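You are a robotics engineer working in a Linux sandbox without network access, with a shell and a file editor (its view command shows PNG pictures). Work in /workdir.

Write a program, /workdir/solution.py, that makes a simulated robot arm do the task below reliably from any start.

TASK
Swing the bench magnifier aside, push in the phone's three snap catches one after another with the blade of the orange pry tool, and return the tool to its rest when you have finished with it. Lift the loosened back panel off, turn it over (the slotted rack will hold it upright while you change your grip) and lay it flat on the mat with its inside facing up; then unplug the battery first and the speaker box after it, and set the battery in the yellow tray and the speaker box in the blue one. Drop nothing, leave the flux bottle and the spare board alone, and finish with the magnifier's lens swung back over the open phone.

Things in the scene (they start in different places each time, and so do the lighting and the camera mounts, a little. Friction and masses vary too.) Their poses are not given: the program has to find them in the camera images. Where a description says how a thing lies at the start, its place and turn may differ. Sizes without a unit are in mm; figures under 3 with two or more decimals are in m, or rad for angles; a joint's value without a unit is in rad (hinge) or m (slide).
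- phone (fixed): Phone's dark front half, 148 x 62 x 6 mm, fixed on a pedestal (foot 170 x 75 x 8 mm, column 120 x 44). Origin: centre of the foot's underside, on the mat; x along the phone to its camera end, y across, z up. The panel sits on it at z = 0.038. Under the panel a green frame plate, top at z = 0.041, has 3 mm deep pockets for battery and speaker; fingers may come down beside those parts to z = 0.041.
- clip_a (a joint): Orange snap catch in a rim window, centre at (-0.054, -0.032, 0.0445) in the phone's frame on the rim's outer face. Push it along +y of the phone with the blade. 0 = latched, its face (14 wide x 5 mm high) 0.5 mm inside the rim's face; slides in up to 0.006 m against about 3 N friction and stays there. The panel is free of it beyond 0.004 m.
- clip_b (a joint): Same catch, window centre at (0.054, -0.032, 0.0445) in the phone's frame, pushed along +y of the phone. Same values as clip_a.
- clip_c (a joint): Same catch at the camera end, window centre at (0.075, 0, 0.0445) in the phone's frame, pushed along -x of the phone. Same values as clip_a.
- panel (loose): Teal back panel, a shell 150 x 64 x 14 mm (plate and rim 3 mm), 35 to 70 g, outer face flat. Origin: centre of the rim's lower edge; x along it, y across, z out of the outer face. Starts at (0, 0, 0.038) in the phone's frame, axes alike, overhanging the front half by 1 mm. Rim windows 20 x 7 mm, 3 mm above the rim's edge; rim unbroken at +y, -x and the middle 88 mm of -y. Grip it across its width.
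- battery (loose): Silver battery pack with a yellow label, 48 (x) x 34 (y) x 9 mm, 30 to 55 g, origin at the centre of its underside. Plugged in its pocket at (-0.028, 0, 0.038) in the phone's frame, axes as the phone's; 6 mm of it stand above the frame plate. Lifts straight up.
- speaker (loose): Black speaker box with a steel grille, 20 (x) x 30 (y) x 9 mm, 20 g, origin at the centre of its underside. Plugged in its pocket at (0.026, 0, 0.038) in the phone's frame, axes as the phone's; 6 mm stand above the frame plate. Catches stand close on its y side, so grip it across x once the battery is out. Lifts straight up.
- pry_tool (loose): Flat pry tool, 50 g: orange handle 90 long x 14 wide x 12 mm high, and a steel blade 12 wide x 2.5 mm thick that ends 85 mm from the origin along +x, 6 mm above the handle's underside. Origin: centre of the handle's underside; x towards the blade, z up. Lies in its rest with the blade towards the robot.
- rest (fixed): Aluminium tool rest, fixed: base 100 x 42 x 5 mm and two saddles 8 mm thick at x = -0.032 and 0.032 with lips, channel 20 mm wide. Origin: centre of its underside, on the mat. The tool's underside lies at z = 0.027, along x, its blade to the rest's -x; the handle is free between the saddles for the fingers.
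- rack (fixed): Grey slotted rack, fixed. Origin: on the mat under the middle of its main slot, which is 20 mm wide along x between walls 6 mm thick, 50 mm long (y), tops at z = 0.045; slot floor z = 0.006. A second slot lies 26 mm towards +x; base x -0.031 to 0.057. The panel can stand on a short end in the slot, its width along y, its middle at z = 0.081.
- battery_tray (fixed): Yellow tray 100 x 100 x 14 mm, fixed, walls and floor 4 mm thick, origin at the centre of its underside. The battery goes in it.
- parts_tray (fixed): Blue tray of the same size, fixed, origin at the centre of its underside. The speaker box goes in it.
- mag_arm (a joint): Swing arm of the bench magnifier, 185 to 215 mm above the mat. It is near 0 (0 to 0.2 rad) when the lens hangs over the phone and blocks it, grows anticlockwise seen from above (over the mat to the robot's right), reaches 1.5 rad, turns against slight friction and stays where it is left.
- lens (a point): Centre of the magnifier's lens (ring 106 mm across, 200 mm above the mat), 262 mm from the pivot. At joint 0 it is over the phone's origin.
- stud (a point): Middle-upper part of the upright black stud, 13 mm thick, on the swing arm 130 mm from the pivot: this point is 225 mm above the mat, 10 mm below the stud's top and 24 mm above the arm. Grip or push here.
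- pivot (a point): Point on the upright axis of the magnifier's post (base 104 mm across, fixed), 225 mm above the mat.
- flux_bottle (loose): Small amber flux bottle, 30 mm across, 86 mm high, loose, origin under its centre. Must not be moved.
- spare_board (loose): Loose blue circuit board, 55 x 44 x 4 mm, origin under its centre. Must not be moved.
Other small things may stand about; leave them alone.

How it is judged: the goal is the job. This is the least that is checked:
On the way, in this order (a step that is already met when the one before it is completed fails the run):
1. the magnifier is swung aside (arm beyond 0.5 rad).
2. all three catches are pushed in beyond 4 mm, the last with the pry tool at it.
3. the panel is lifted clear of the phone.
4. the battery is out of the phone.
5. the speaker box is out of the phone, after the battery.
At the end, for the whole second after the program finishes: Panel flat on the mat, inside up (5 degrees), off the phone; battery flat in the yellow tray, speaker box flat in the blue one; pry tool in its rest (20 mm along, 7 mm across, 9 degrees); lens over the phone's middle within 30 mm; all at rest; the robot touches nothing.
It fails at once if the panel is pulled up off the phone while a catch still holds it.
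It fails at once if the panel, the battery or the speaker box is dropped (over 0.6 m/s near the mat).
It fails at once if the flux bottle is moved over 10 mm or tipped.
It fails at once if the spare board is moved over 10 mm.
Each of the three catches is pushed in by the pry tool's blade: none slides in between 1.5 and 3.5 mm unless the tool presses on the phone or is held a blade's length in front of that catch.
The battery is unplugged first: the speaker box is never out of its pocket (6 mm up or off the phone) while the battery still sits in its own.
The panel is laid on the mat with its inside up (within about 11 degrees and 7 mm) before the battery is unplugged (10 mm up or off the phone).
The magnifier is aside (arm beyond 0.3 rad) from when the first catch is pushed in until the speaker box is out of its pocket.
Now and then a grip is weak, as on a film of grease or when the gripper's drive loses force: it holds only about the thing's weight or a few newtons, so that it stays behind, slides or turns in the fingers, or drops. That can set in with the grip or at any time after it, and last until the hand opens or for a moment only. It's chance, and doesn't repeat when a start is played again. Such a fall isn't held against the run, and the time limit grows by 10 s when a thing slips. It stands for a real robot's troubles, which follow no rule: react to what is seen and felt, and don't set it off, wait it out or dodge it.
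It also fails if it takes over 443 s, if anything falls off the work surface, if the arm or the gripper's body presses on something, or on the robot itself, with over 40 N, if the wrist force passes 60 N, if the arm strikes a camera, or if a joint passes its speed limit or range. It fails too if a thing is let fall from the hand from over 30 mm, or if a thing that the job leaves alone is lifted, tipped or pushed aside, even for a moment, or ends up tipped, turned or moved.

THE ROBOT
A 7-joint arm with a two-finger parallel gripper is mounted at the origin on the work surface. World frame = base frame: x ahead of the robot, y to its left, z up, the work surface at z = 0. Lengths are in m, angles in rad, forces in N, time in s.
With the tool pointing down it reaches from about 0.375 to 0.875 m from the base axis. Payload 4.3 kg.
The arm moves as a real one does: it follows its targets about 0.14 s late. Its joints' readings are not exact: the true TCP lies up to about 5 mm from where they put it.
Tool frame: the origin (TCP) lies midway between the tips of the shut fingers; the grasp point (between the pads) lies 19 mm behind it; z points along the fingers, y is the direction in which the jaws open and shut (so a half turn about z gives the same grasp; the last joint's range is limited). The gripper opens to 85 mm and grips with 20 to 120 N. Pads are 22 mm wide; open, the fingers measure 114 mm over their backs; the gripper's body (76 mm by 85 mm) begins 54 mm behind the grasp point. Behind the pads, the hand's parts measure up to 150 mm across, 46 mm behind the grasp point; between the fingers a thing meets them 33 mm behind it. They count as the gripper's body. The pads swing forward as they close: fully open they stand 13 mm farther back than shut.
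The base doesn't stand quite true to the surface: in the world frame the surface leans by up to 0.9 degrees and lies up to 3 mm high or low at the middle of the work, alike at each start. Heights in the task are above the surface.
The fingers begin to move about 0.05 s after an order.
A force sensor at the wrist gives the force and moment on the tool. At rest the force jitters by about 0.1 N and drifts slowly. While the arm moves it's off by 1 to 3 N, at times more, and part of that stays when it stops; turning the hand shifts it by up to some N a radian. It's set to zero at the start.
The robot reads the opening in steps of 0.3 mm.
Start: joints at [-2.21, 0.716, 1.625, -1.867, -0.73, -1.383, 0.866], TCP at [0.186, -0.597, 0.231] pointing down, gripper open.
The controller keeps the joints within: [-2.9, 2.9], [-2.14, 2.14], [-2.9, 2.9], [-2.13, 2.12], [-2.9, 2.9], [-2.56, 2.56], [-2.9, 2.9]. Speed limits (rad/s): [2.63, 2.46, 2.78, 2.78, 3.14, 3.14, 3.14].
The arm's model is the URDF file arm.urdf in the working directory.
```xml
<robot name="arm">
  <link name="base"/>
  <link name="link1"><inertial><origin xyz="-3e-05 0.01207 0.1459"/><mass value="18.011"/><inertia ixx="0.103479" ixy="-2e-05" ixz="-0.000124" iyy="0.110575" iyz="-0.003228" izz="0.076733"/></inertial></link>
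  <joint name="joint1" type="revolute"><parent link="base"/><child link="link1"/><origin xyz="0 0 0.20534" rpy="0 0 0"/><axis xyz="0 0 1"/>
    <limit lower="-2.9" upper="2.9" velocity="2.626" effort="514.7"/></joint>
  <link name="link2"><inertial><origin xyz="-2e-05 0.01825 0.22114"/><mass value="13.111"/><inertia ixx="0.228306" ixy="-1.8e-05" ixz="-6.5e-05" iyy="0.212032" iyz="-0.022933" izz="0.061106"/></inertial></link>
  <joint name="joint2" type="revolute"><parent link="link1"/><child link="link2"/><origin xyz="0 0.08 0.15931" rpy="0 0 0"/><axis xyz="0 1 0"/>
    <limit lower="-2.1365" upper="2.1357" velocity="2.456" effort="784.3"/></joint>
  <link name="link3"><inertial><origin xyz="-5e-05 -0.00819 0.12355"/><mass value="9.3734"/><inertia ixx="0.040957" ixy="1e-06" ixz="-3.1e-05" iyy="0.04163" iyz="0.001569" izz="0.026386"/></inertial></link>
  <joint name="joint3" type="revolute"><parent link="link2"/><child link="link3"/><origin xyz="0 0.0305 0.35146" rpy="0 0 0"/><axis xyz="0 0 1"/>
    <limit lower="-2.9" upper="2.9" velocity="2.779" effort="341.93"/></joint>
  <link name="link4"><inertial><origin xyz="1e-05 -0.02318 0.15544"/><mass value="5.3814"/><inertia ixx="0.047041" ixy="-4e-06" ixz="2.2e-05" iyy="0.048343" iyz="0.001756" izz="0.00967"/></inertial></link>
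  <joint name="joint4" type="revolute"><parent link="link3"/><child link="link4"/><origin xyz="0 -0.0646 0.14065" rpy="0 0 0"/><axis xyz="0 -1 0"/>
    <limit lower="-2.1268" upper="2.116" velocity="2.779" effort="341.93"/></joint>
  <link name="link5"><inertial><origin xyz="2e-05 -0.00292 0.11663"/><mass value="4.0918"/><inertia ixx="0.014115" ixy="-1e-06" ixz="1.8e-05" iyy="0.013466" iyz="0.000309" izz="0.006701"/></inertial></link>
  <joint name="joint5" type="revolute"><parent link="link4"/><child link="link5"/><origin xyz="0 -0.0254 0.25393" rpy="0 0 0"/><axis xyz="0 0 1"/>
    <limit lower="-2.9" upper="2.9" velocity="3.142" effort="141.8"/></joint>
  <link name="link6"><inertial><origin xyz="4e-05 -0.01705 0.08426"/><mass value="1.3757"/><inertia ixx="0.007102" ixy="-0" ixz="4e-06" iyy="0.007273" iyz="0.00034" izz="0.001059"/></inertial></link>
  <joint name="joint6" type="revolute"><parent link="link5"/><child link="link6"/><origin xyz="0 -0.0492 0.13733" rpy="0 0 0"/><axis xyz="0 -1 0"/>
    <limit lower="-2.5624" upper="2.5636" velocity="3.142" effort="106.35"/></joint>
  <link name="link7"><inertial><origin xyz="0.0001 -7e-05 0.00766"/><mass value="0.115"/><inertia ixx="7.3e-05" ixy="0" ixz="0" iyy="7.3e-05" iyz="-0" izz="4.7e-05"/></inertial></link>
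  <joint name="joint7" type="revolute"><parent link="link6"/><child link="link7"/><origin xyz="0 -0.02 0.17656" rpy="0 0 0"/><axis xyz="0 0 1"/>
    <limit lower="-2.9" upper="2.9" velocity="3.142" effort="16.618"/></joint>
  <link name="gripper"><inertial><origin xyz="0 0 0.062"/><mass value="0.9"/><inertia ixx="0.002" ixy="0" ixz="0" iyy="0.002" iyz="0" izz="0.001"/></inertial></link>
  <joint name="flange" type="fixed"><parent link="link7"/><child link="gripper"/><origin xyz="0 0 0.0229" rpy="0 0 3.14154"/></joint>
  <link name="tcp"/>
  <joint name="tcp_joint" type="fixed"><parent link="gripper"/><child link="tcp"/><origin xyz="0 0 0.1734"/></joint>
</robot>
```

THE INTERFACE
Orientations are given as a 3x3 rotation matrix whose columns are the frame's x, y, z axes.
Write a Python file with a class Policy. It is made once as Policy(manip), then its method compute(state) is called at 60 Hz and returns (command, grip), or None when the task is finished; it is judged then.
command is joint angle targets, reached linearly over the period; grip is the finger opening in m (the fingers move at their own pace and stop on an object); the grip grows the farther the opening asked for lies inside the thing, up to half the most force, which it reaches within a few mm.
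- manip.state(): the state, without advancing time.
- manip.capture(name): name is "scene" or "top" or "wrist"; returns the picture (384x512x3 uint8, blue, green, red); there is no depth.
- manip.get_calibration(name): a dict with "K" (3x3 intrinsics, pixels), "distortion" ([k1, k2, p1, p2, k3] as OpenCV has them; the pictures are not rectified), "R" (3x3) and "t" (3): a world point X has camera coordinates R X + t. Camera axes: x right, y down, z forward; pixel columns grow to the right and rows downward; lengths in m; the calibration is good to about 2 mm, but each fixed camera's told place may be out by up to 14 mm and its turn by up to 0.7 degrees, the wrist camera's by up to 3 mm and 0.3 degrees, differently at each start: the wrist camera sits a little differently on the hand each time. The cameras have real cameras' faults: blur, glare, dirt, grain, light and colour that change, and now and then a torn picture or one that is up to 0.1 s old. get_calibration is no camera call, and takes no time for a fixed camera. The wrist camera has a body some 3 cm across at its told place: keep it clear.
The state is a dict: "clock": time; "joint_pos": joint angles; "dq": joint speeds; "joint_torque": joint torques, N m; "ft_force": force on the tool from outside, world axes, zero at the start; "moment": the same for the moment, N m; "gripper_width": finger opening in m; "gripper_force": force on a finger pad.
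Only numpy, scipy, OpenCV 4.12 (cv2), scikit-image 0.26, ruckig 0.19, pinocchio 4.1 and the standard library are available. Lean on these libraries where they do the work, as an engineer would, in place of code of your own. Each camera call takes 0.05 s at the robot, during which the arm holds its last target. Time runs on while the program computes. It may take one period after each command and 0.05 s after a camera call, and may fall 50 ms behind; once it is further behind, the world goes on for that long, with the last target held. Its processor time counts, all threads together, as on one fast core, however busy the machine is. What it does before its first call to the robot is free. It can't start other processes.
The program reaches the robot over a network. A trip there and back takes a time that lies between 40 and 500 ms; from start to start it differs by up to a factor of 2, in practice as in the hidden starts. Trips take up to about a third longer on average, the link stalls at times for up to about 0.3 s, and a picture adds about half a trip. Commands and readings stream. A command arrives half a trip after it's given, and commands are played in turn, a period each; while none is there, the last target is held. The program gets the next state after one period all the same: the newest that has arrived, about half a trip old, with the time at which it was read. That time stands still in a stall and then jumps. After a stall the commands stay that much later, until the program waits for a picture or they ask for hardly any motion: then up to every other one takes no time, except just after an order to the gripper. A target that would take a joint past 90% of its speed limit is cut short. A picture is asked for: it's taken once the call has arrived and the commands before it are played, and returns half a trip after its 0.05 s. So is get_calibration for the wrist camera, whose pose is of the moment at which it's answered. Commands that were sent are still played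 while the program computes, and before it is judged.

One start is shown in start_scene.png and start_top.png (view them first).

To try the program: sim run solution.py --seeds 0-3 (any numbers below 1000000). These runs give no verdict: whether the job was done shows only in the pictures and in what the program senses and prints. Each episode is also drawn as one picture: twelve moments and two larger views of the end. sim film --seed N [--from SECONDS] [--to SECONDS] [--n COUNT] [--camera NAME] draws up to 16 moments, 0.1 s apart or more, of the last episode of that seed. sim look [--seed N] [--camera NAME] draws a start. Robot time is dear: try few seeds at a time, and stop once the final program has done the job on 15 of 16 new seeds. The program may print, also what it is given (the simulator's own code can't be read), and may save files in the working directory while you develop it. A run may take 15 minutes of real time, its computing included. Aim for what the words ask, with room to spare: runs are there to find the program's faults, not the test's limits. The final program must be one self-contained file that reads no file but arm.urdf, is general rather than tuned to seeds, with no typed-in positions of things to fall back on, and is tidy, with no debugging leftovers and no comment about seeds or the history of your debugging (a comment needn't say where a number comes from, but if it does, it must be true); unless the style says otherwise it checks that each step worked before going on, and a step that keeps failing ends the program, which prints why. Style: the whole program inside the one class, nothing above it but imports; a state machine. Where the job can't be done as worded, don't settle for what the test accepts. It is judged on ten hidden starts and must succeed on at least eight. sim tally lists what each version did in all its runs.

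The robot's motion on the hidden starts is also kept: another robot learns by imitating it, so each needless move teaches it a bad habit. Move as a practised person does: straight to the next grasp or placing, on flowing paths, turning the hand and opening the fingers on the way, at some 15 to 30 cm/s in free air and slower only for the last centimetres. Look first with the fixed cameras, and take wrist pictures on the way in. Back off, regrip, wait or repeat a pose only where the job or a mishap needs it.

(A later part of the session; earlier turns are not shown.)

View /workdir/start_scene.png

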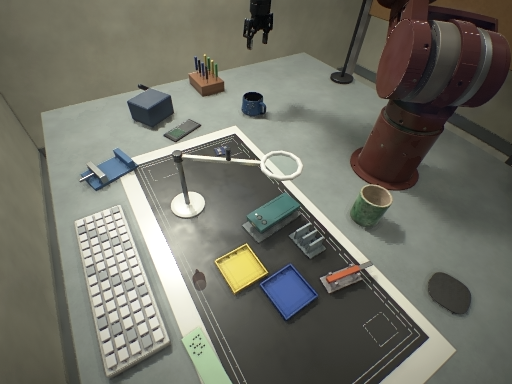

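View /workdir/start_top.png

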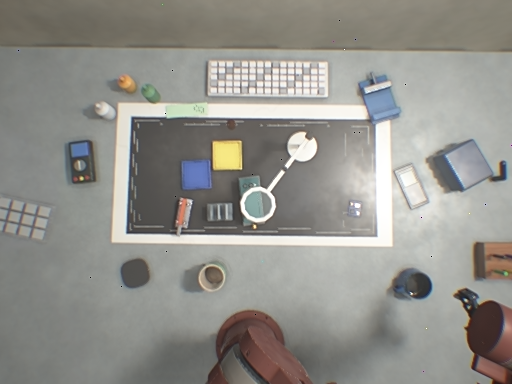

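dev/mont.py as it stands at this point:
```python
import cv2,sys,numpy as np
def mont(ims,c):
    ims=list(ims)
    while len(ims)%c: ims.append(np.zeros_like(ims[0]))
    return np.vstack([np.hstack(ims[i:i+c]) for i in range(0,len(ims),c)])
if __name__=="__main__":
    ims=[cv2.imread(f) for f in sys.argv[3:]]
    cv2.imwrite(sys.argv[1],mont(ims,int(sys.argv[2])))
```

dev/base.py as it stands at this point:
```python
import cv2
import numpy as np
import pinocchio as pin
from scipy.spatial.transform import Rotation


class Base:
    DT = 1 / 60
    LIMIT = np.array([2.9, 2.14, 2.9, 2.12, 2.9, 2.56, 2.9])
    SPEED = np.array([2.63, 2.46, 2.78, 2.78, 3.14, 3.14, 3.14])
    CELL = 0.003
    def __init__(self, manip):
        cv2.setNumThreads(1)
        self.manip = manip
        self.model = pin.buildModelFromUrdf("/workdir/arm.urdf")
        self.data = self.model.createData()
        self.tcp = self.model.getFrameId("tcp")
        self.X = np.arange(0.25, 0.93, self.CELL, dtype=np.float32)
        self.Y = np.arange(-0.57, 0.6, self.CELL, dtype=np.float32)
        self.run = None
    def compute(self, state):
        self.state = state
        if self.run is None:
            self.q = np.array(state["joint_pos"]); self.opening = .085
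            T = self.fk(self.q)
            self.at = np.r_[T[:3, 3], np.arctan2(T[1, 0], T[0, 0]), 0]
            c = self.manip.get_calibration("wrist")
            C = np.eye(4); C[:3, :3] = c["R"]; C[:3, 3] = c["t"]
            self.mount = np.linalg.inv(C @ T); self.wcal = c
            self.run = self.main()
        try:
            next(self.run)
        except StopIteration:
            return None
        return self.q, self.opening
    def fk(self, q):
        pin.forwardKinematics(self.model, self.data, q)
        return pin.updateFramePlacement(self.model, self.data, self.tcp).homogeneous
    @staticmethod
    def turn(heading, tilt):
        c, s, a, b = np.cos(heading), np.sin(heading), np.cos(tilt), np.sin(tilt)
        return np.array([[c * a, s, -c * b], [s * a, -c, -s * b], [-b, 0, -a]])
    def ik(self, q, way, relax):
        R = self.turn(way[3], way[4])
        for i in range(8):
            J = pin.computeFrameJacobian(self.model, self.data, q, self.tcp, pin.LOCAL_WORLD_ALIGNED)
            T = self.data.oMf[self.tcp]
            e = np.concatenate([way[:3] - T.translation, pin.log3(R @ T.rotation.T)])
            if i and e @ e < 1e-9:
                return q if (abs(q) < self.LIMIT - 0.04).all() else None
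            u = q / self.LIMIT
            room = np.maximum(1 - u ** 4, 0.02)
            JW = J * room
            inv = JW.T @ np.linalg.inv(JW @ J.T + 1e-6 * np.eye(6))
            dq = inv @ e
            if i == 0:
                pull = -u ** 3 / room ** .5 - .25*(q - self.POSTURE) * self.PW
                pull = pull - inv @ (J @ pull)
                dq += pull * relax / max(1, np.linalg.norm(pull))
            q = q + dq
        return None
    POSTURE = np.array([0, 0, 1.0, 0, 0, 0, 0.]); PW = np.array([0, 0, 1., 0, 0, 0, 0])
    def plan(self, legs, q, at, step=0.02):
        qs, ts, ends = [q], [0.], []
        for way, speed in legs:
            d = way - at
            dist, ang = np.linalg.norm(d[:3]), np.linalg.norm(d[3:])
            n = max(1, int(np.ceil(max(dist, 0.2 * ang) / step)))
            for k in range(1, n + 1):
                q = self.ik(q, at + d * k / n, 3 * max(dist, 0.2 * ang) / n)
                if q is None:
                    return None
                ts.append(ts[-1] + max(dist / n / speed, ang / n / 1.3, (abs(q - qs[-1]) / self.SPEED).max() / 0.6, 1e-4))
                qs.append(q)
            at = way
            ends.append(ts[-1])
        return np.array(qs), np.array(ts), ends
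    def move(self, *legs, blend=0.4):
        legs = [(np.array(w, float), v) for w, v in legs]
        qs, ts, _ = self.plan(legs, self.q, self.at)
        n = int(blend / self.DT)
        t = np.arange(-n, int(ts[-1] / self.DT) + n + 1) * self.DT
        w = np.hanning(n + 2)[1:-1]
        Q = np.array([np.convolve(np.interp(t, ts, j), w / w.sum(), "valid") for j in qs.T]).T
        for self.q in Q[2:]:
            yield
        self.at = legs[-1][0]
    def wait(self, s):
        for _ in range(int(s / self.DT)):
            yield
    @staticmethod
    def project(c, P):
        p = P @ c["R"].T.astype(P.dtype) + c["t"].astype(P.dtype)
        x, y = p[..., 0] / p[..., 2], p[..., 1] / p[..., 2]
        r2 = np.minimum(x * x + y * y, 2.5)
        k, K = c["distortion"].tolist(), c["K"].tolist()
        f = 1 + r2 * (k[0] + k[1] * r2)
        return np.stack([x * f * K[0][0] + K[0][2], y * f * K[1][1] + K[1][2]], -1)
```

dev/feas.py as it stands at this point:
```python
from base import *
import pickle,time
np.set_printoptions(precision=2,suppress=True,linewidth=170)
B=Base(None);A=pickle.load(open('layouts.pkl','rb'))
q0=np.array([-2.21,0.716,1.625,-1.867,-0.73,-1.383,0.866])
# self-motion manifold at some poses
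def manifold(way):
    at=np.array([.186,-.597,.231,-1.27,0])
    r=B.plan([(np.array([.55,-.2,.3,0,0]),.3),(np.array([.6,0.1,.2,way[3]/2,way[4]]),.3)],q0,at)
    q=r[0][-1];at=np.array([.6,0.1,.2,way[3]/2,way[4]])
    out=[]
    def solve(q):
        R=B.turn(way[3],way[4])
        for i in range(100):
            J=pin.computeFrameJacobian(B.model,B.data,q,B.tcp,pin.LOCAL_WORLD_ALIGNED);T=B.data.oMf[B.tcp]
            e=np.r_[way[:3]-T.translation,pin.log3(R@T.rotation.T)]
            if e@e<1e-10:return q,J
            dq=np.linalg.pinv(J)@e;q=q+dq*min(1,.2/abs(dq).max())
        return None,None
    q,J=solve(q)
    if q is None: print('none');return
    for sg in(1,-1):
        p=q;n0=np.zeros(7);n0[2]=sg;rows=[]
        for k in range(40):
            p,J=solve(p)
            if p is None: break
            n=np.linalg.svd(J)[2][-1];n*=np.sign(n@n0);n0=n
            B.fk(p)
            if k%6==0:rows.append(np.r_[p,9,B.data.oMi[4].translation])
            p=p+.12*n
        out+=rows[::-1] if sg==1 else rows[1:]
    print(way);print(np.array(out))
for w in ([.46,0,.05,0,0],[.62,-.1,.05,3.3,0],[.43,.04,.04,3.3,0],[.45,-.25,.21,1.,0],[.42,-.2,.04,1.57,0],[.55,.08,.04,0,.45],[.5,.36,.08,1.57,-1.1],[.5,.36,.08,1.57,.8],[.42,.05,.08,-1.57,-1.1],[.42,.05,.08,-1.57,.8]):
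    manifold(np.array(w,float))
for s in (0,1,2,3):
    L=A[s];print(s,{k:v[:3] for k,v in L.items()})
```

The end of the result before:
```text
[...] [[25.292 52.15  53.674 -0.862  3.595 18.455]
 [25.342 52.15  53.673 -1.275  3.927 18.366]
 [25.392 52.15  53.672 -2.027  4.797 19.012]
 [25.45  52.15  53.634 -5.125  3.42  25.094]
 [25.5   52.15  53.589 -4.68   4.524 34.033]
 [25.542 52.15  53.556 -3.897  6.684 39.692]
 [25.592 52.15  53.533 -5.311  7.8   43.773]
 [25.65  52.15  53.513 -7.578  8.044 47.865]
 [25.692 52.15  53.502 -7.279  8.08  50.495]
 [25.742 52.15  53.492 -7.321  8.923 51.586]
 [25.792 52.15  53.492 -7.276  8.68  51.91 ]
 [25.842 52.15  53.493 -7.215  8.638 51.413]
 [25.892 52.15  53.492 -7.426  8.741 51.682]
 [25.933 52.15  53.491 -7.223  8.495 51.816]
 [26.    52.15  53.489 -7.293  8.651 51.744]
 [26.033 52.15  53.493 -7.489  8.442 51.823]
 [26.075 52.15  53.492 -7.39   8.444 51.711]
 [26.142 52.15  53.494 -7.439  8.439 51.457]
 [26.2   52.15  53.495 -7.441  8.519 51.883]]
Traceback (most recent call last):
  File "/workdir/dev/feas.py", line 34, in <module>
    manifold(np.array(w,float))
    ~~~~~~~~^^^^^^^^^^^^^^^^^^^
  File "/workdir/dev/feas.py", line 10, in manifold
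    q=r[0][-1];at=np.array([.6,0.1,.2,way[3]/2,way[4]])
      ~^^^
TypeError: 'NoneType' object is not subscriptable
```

```bash
cd /workdir/dev; python - <<'E'
s=open('base.py').read()
a=s.index('    def ik(');b=s.index('    def move(')
s=s[:a]+'''    FREE = [0, 1, 3, 4, 5, 6]
    def ik(self, q, way):
        R = self.turn(way[3], way[4])
        q = q.copy()
        q[2] = way[5]
        for i in range(10):
            J = pin.computeFrameJacobian(self.model, self.data, q, self.tcp, pin.LOCAL_WORLD_ALIGNED)
            T = self.data.oMf[self.tcp]
            e = np.concatenate([way[:3] - T.translation, pin.log3(R @ T.rotation.T)])
            dq = np.linalg.solve(J[:, self.FREE], e)
            size = abs(dq).max()
            q[self.FREE] += dq * min(1, 0.4 / (size + 1e-12))
            if size < 3e-3:
                return q if (abs(q) < self.LIMIT - 0.04).all() else None
        return None
    def plan(self, legs, q, at, step=0.02):
        qs, ts, ends = [q], [0.], []
        for way, speed in legs:
            d = way - at
            dist, ang = np.linalg.norm(d[:3]), np.linalg.norm(d[3:5])
            n = max(1, int(np.ceil(max(dist, 0.2 * ang, .2*abs(d[5])) / step)))
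            for k in range(1, n + 1):
                q = self.ik(q, at + d * k / n)
                if q is None:
                    return None
                ts.append(ts[-1] + max(dist / n / speed, ang / n / 1.3, (abs(q - qs[-1]) / self.SPEED).max() / 0.6, 1e-4))
                qs.append(q)
            at = way
            ends.append(ts[-1])
        return np.array(qs), np.array(ts), ends
'''+s[b:]
s=s.replace("np.arctan2(T[1, 0], T[0, 0]), 0]","np.arctan2(T[1, 0], T[0, 0]), 0, self.q[2]]")
open('base.py','w').write(s)
E
cat > feas.py <<'E'
from base import *
import pickle,time
np.set_printoptions(precision=2,suppress=True,linewidth=170)
B=Base(None);A=pickle.load(open('layouts.pkl','rb'))
q0=np.array([-2.21,0.716,1.625,-1.867,-0.73,-1.383,0.866]);at0=np.array([.186,-.597,.231,-1.27,0,1.625])
print(np.degrees([np.arctan2(*(L['pivot'][1::-1]-L['phone'][1::-1]))-L['phone'][2] for L in A.values()]))
for e in (-.6,-.9,-1.2):
  print('q3',e)
  home=np.array([.55,0,.15,0,0,e]);qh=B.plan([(np.array([.55,-.2,.3,0,0,e]),.3),(home,.3)],q0,at0)[0][-1]
  def ok(w):
    r=B.plan([(np.r_[w,e],.3)],qh,home,.04)
    return r is not None
  for s,L in A.items():
    p=L['phone'];c,sn=np.cos(p[2]),np.sin(p[2])
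    P=lambda x,y,z,h,t=0:[p[0]+c*x-sn*y,p[1]+sn*x+c*y,z,h+p[2],t]
    pv=L['pivot'][:2];d=p[:2]-pv;a0=np.arctan2(d[1],d[0])%(2*np.pi)
    S=lambda a,z:[*(pv+.13*np.array([np.cos(a),np.sin(a)])),z,a-np.pi,0]
    o=L['tool'];r=L['rack']
    r1=B.plan([(np.r_[S(a0,.29),e],.3)],q0,at0)
    f=lambda ws:''.join('+' if ok(w) else '-' for w in ws)
    print(s,'first',None if r1 is None else round(r1[1][-1],1),f([S(a0,.21),S(a0+1.4,.21),[*o[:2],.025,o[2],0],P(0,.084,.1,-1.57),P(-.054,-.12,.035,-1.57),P(.17,0,.035,0),P(-.028,0,.04,0),P(-.06,0,.11,0)]),
      'pick',f([P(0,0,.1,0,t) for t in(.2,.35,.5,.65,.8)]),'rack',r[:2],
      'leanL in',f([[*r[:2],.08,r[2]-1.57,t] for t in(-1.37,-1.22,-1.07,-.92,-.78)]),'re',f([[*r[:2],.08,r[2]-1.57,t] for t in(.65,.8,.95)]),
      'leanR in',f([[*r[:2],.08,r[2]+1.57,t] for t in(-1.37,-1.22,-1.07,-.92,-.78)]),'re',f([[*r[:2],.08,r[2]+1.57,t] for t in(.65,.8,.95)]))
E
time python feas.py
```

```text
[-47.43 -49.   -48.09 -50.4  -49.65 -51.39 -49.39 -49.23 -30.37 -49.74 -47.84 -50.55 -50.7  -48.31 -50.87 -50.53 -50.85 -48.47 -49.93 -49.07 -53.69 -49.07 -48.53 -48.75]
q3 -0.6
0 first 2.0 ++++++++ pick +++++ rack [0.46 0.24] leanL in --+++ re +++ leanR in ---++ re +++
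1 first 2.0 ++++++++ pick +++++ rack [0.42 0.29] leanL in ---++ re +++ leanR in ---++ re +++
2 first 1.8 ++++++++ pick +++++ rack [0.58 0.07] leanL in +++++ re +++ leanR in +++++ re +++
3 first 2.0 ++++++++ pick +++++ rack [0.58 0.07] leanL in --+++ re +++ leanR in +++++ re +++
4 first 2.3 ++++++++ pick +++++ rack [0.45 0.22] leanL in ---++ re +++ leanR in ---++ re +++
5 first 2.2 ++++++++ pick +++++ rack [0.47 0.3 ] leanL in -++++ re +++ leanR in -++++ re +++
6 first 1.8 ++++++++ pick +++++ rack [0.42 0.05] leanL in ----+ re +++ leanR in ----- re +++
7 first 2.1 ++++++++ pick +++++ rack [0.52 0.31] leanL in -++++ re +++ leanR in +++++ re +++
8 first 1.9 ++++++++ pick +++++ rack [0.48 0.07] leanL in --+++ re +++ leanR in ---++ re +++
9 first 2.2 ++++++++ pick +++++ rack [0.46 0.36] leanL in --+++ re +++ leanR in +++++ re +++
10 first 1.9 ++++++++ pick +++++ rack [0.54 0.37] leanL in --+++ re +++ leanR in +++++ re +++
11 first 1.8 ++++++++ pick +++++ rack [0.45 0.04] leanL in ---++ re +++ leanR in ----+ re +++
12 first 2.1 ++++++++ pick +++++ rack [0.56 0.17] leanL in +++++ re +++ leanR in +++++ re +++
13 first 2.2 ++++++++ pick +++++ rack [0.43 0.24] leanL in ---++ re +++ leanR in ---++ re +++
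14 first 2.0 ++++++++ pick +++++ rack [0.43 0.04] leanL in ----+ re +++ leanR in ----- re +++
15 first 1.9 ++++++++ pick +++++ rack [0.62 0.28] leanL in --+++ re +++ leanR in +++++ re +++
16 first 1.7 ++++++++ pick +++++ rack [0.6  0.04] leanL in -++++ re +++ leanR in +++++ re +++
17 first 1.7 ++++++++ pick +++++ rack [0.46 0.3 ] leanL in -++++ re +++ leanR in --+++ re +++
18 first 2.3 ++++++++ pick +++++ rack [0.48 0.34] leanL in --+++ re +++ leanR in +++++ re +++
19 first 1.8 ++++++++ pick +++++ rack [0.5  0.07] leanL in ---++ re +++ leanR in --+++ re +++
20 first 1.8 ++++++++ pick +++++ rack [0.46 0.34] leanL in -++++ re +++ leanR in -++++ re +++
21 first 1.9 ++++++++ pick +++++ rack [0.55 0.05] leanL in -++++ re +++ leanR in -++++ re +++
22 first 2.0 ++++++++ pick +++++ rack [0.43 0.12] leanL in ----+ re +++ leanR in ----+ re +++
23 first 1.7 ++++++++ pick +++++ rack [0.43 0.24] leanL in ---++ re +++ leanR in ---++ re +++
q3 -0.9
0 first 2.0 ++++++++ pick +++++ rack [0.46 0.24] leanL in +++++ re +++ leanR in ---++ re +++
1 first 2.0 ++++++++ pick +++++ rack [0.42 0.29] leanL in +++++ re +++ leanR in ---++ re +++
2 first 1.8 ++++++++ pick +++++ rack [0.58 0.07] leanL in +++++ re +++ leanR in +++++ re +++
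3 first 2.0 ++++++++ pick +++++ rack [0.58 0.07] leanL in +++++ re +++ leanR in +++++ re +++
4 first 2.3 ++++++++ pick +++++ rack [0.45 0.22] leanL in +++++ re +++ leanR in ---++ re +++
5 first 2.2 ++++++++ pick +++++ rack [0.47 0.3 ] leanL in +++++ re +++ leanR in +++++ re +++
6 first 1.8 ++++++++ pick +++++ rack [0.42 0.05] leanL in +++++ re +++ leanR in ----- re +++
7 first 2.1 ++++++++ pick +++++ rack [0.52 0.31] leanL in +++++ re +++ leanR in +++++ re +++
8 first 1.9 ++++++++ pick +++++ rack [0.48 0.07] leanL in +++++ re +++ leanR in ----+ re +++
9 first 2.2 ++++++++ pick +++++ rack [0.46 0.36] leanL in +++++ re +++ leanR in +++++ re +++
10 first 1.9 ++++++++ pick +++++ rack [0.54 0.37] leanL in --+++ re +++ leanR in +++++ re +++
11 first 1.8 ++++++++ pick +++++ rack [0.45 0.04] leanL in +++++ re +++ leanR in ----- re +++
12 first 2.1 ++++++++ pick +++++ rack [0.56 0.17] leanL in +++++ re +++ leanR in +++++ re +++
13 first 2.2 ++++++++ pick +++++ rack [0.43 0.24] leanL in +++++ re +++ leanR in ----+ re +++
14 first 2.0 ++++++++ pick +++++ rack [0.43 0.04] leanL in +++++ re +++ leanR in ----- re +++
15 first 1.9 ++++++++ pick +++++ rack [0.62 0.28] leanL in --+++ re +++ leanR in +++++ re +++
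16 first 1.8 ++++++++ pick +++++ rack [0.6  0.04] leanL in +++++ re +++ leanR in +++++ re +++
17 first 1.8 ++++++++ pick +++++ rack [0.46 0.3 ] leanL in +++++ re +++ leanR in -++++ re +++
18 first 2.3 ++++++++ pick +++++ rack [0.48 0.34] leanL in +++++ re +++ leanR in +++++ re +++
19 first 1.8 ++++++++ pick +++++ rack [0.5  0.07] leanL in +++++ re +++ leanR in ---++ re +++
20 first 1.8 ++++++++ pick +++++ rack [0.46 0.34] leanL in +++++ re +++ leanR in +++++ re +++
21 first 1.9 ++++++++ pick +++++ rack [0.55 0.05] leanL in +++++ re +++ leanR in +++++ re +++
22 first 2.0 ++++++++ pick +++++ rack [0.43 0.12] leanL in +++++ re +++ leanR in ----- re +++
23 first 1.7 ++++++++ pick +++++ rack [0.43 0.24] leanL in +++++ re +++ leanR in ----+ re +++
q3 -1.2
0 first 2.1 ++++++++ pick +++++ rack [0.46 0.24] leanL in +++++ re +++ leanR in -++++ re +++
1 first 2.0 ++++++++ pick +++++ rack [0.42 0.29] leanL in +++++ re +++ leanR in ---++ re +++
2 first 1.9 ++++++++ pick +++++ rack [0.58 0.07] leanL in +++++ re +++ leanR in +++++ re +++
3 first 2.0 ++++++++ pick +++++ rack [0.58 0.07] leanL in +++++ re +++ leanR in +++++ re +++
4 first 2.3 ++++++++ pick +++++ rack [0.45 0.22] leanL in +++++ re +++ leanR in ---++ re +++
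5 first 2.2 ++++++++ pick +++++ rack [0.47 0.3 ] leanL in +++++ re +++ leanR in +++++ re +++
6 first 1.8 ++++++++ pick +++++ rack [0.42 0.05] leanL in +++++ re +++ leanR in ----- re +++
7 first 2.1 ++++++++ pick +++++ rack [0.52 0.31] leanL in +++++ re +++ leanR in +++++ re +++
8 first 2.0 ++++++++ pick +++++ rack [0.48 0.07] leanL in +++++ re +++ leanR in ----+ re +++
9 first 2.2 ++++++++ pick +++++ rack [0.46 0.36] leanL in +++++ re +++ leanR in +++++ re +++
10 first 2.0 ++++++++ pick +++++ rack [0.54 0.37] leanL in --+++ re +++ leanR in +++++ re +++
11 first 1.8 ++++++++ pick +++++ rack [0.45 0.04] leanL in +++++ re +++ leanR in ----- re +++
12 first 2.1 ++++++++ pick +++++ rack [0.56 0.17] leanL in +++++ re +++ leanR in +++++ re +++
13 first 2.2 ++++++++ pick +++++ rack [0.43 0.24] leanL in +++++ re +++ leanR in ----+ re +++
14 first 2.0 ++++++++ pick +++++ rack [0.43 0.04] leanL in +++++ re +++ leanR in ----- re +++
15 first 1.9 ++++++++ pick +++++ rack [0.62 0.28] leanL in --+++ re +++ leanR in +++++ re +++
16 first 1.8 ++++++++ pick +++++ rack [0.6  0.04] leanL in +++++ re +++ leanR in +++++ re +++
17 first 1.8 ++++++++ pick +++++ rack [0.46 0.3 ] leanL in +++++ re +++ leanR in +++++ re +++
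18 first 2.3 ++++++++ pick +++++ rack [0.48 0.34] leanL in +++++ re +++ leanR in +++++ re +++
19 first 1.8 ++++++++ pick +++++ rack [0.5  0.07] leanL in +++++ re +++ leanR in +--++ re +++
20 first 1.9 ++++++++ pick +++++ rack [0.46 0.34] leanL in +++++ re +++ leanR in +++++ re +++
21 first 2.0 ++++++++ pick +++++ rack [0.55 0.05] leanL in +++++ re +++ leanR in +++++ re +++
22 first 2.0 ++++++++ pick +++++ rack [0.43 0.12] leanL in +++++ re +++ leanR in ----- re +++
23 first 1.8 ++++++++ pick +++++ rack [0.43 0.24] leanL in +++++ re +++ leanR in ----+ re +++

real	0m3.042s
user	0m3.480s
sys	0m0.128s
```

```bash
cd /workdir/dev; python - <<'E'
import pickle,numpy as np,cv2
from mont import mont
ims=[]
def ca(im):
    f=cv2.GaussianBlur(im.astype(np.float32),(0,0),1.5);g=f[...,1]
    gx=cv2.Sobel(g,-1,1,0,scale=1/8);gy=cv2.Sobel(g,-1,0,1,scale=1/8)
    v,u=np.mgrid[:384,:512];rg=((u-255.5)*gx+(v-191.5)*gy).astype(np.float32)
    hp=lambda a:(a-cv2.GaussianBlur(a,(0,0),4)).ravel()
    A=np.c_[hp(g),hp(rg)]
    out=[]
    for c in(0,2):
        b=hp(f[...,c]);w=np.ones(len(b))
        for i in range(4):
            x=np.linalg.lstsq(A*w[:,None],b*w,rcond=None)[0];r=b-A@x;w=1/np.sqrt(1+(r/1.)**2)
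        out.append(round(x[1]/x[0],4))
    return out
for s in(0,3):
  L,P=pickle.load(open(f'../data/e1_{s}.pkl','rb'))
  print([ca(p[1]) for p in P])
  D={p[0]:p[1] for p in P}
  for n,(x,y) in (('stud',(170,130)),('phone2',(260,70)),('tool2',(160,130)),('rack',(160,90))):
      ims.append(cv2.resize(D[n][y:y+165,x:x+165],None,fx=3,fy=3,interpolation=cv2.INTER_NEAREST))
cv2.imwrite('m.png',mont(ims,4))
E
```

View /workdir/dev/m.png

```text
[[np.float64(0.0066), np.float64(-0.0051)], [np.float64(0.0064), np.float64(-0.0049)], [np.float64(0.0067), np.float64(-0.0051)], [np.float64(0.0068), np.float64(-0.0051)], [np.float64(0.0067), np.float64(-0.0051)], [np.float64(0.0063), np.float64(-0.0049)], [np.float64(0.006), np.float64(-0.0049)], [np.float64(0.0063), np.float64(-0.005)], [np.float64(0.0064), np.float64(-0.0046)]]
[[np.float64(0.0068), np.float64(-0.0052)], [np.float64(0.0067), np.float64(-0.0051)], [np.float64(0.007), np.float64(-0.0053)], [np.float64(0.007), np.float64(-0.0052)], [np.float64(0.0071), np.float64(-0.0052)], [np.float64(0.0068), np.float64(-0.0052)], [np.float64(0.0067), np.float64(-0.0052)], [np.float64(0.0072), np.float64(-0.0053)], [np.float64(0.0069), np.float64(-0.0053)]]
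```

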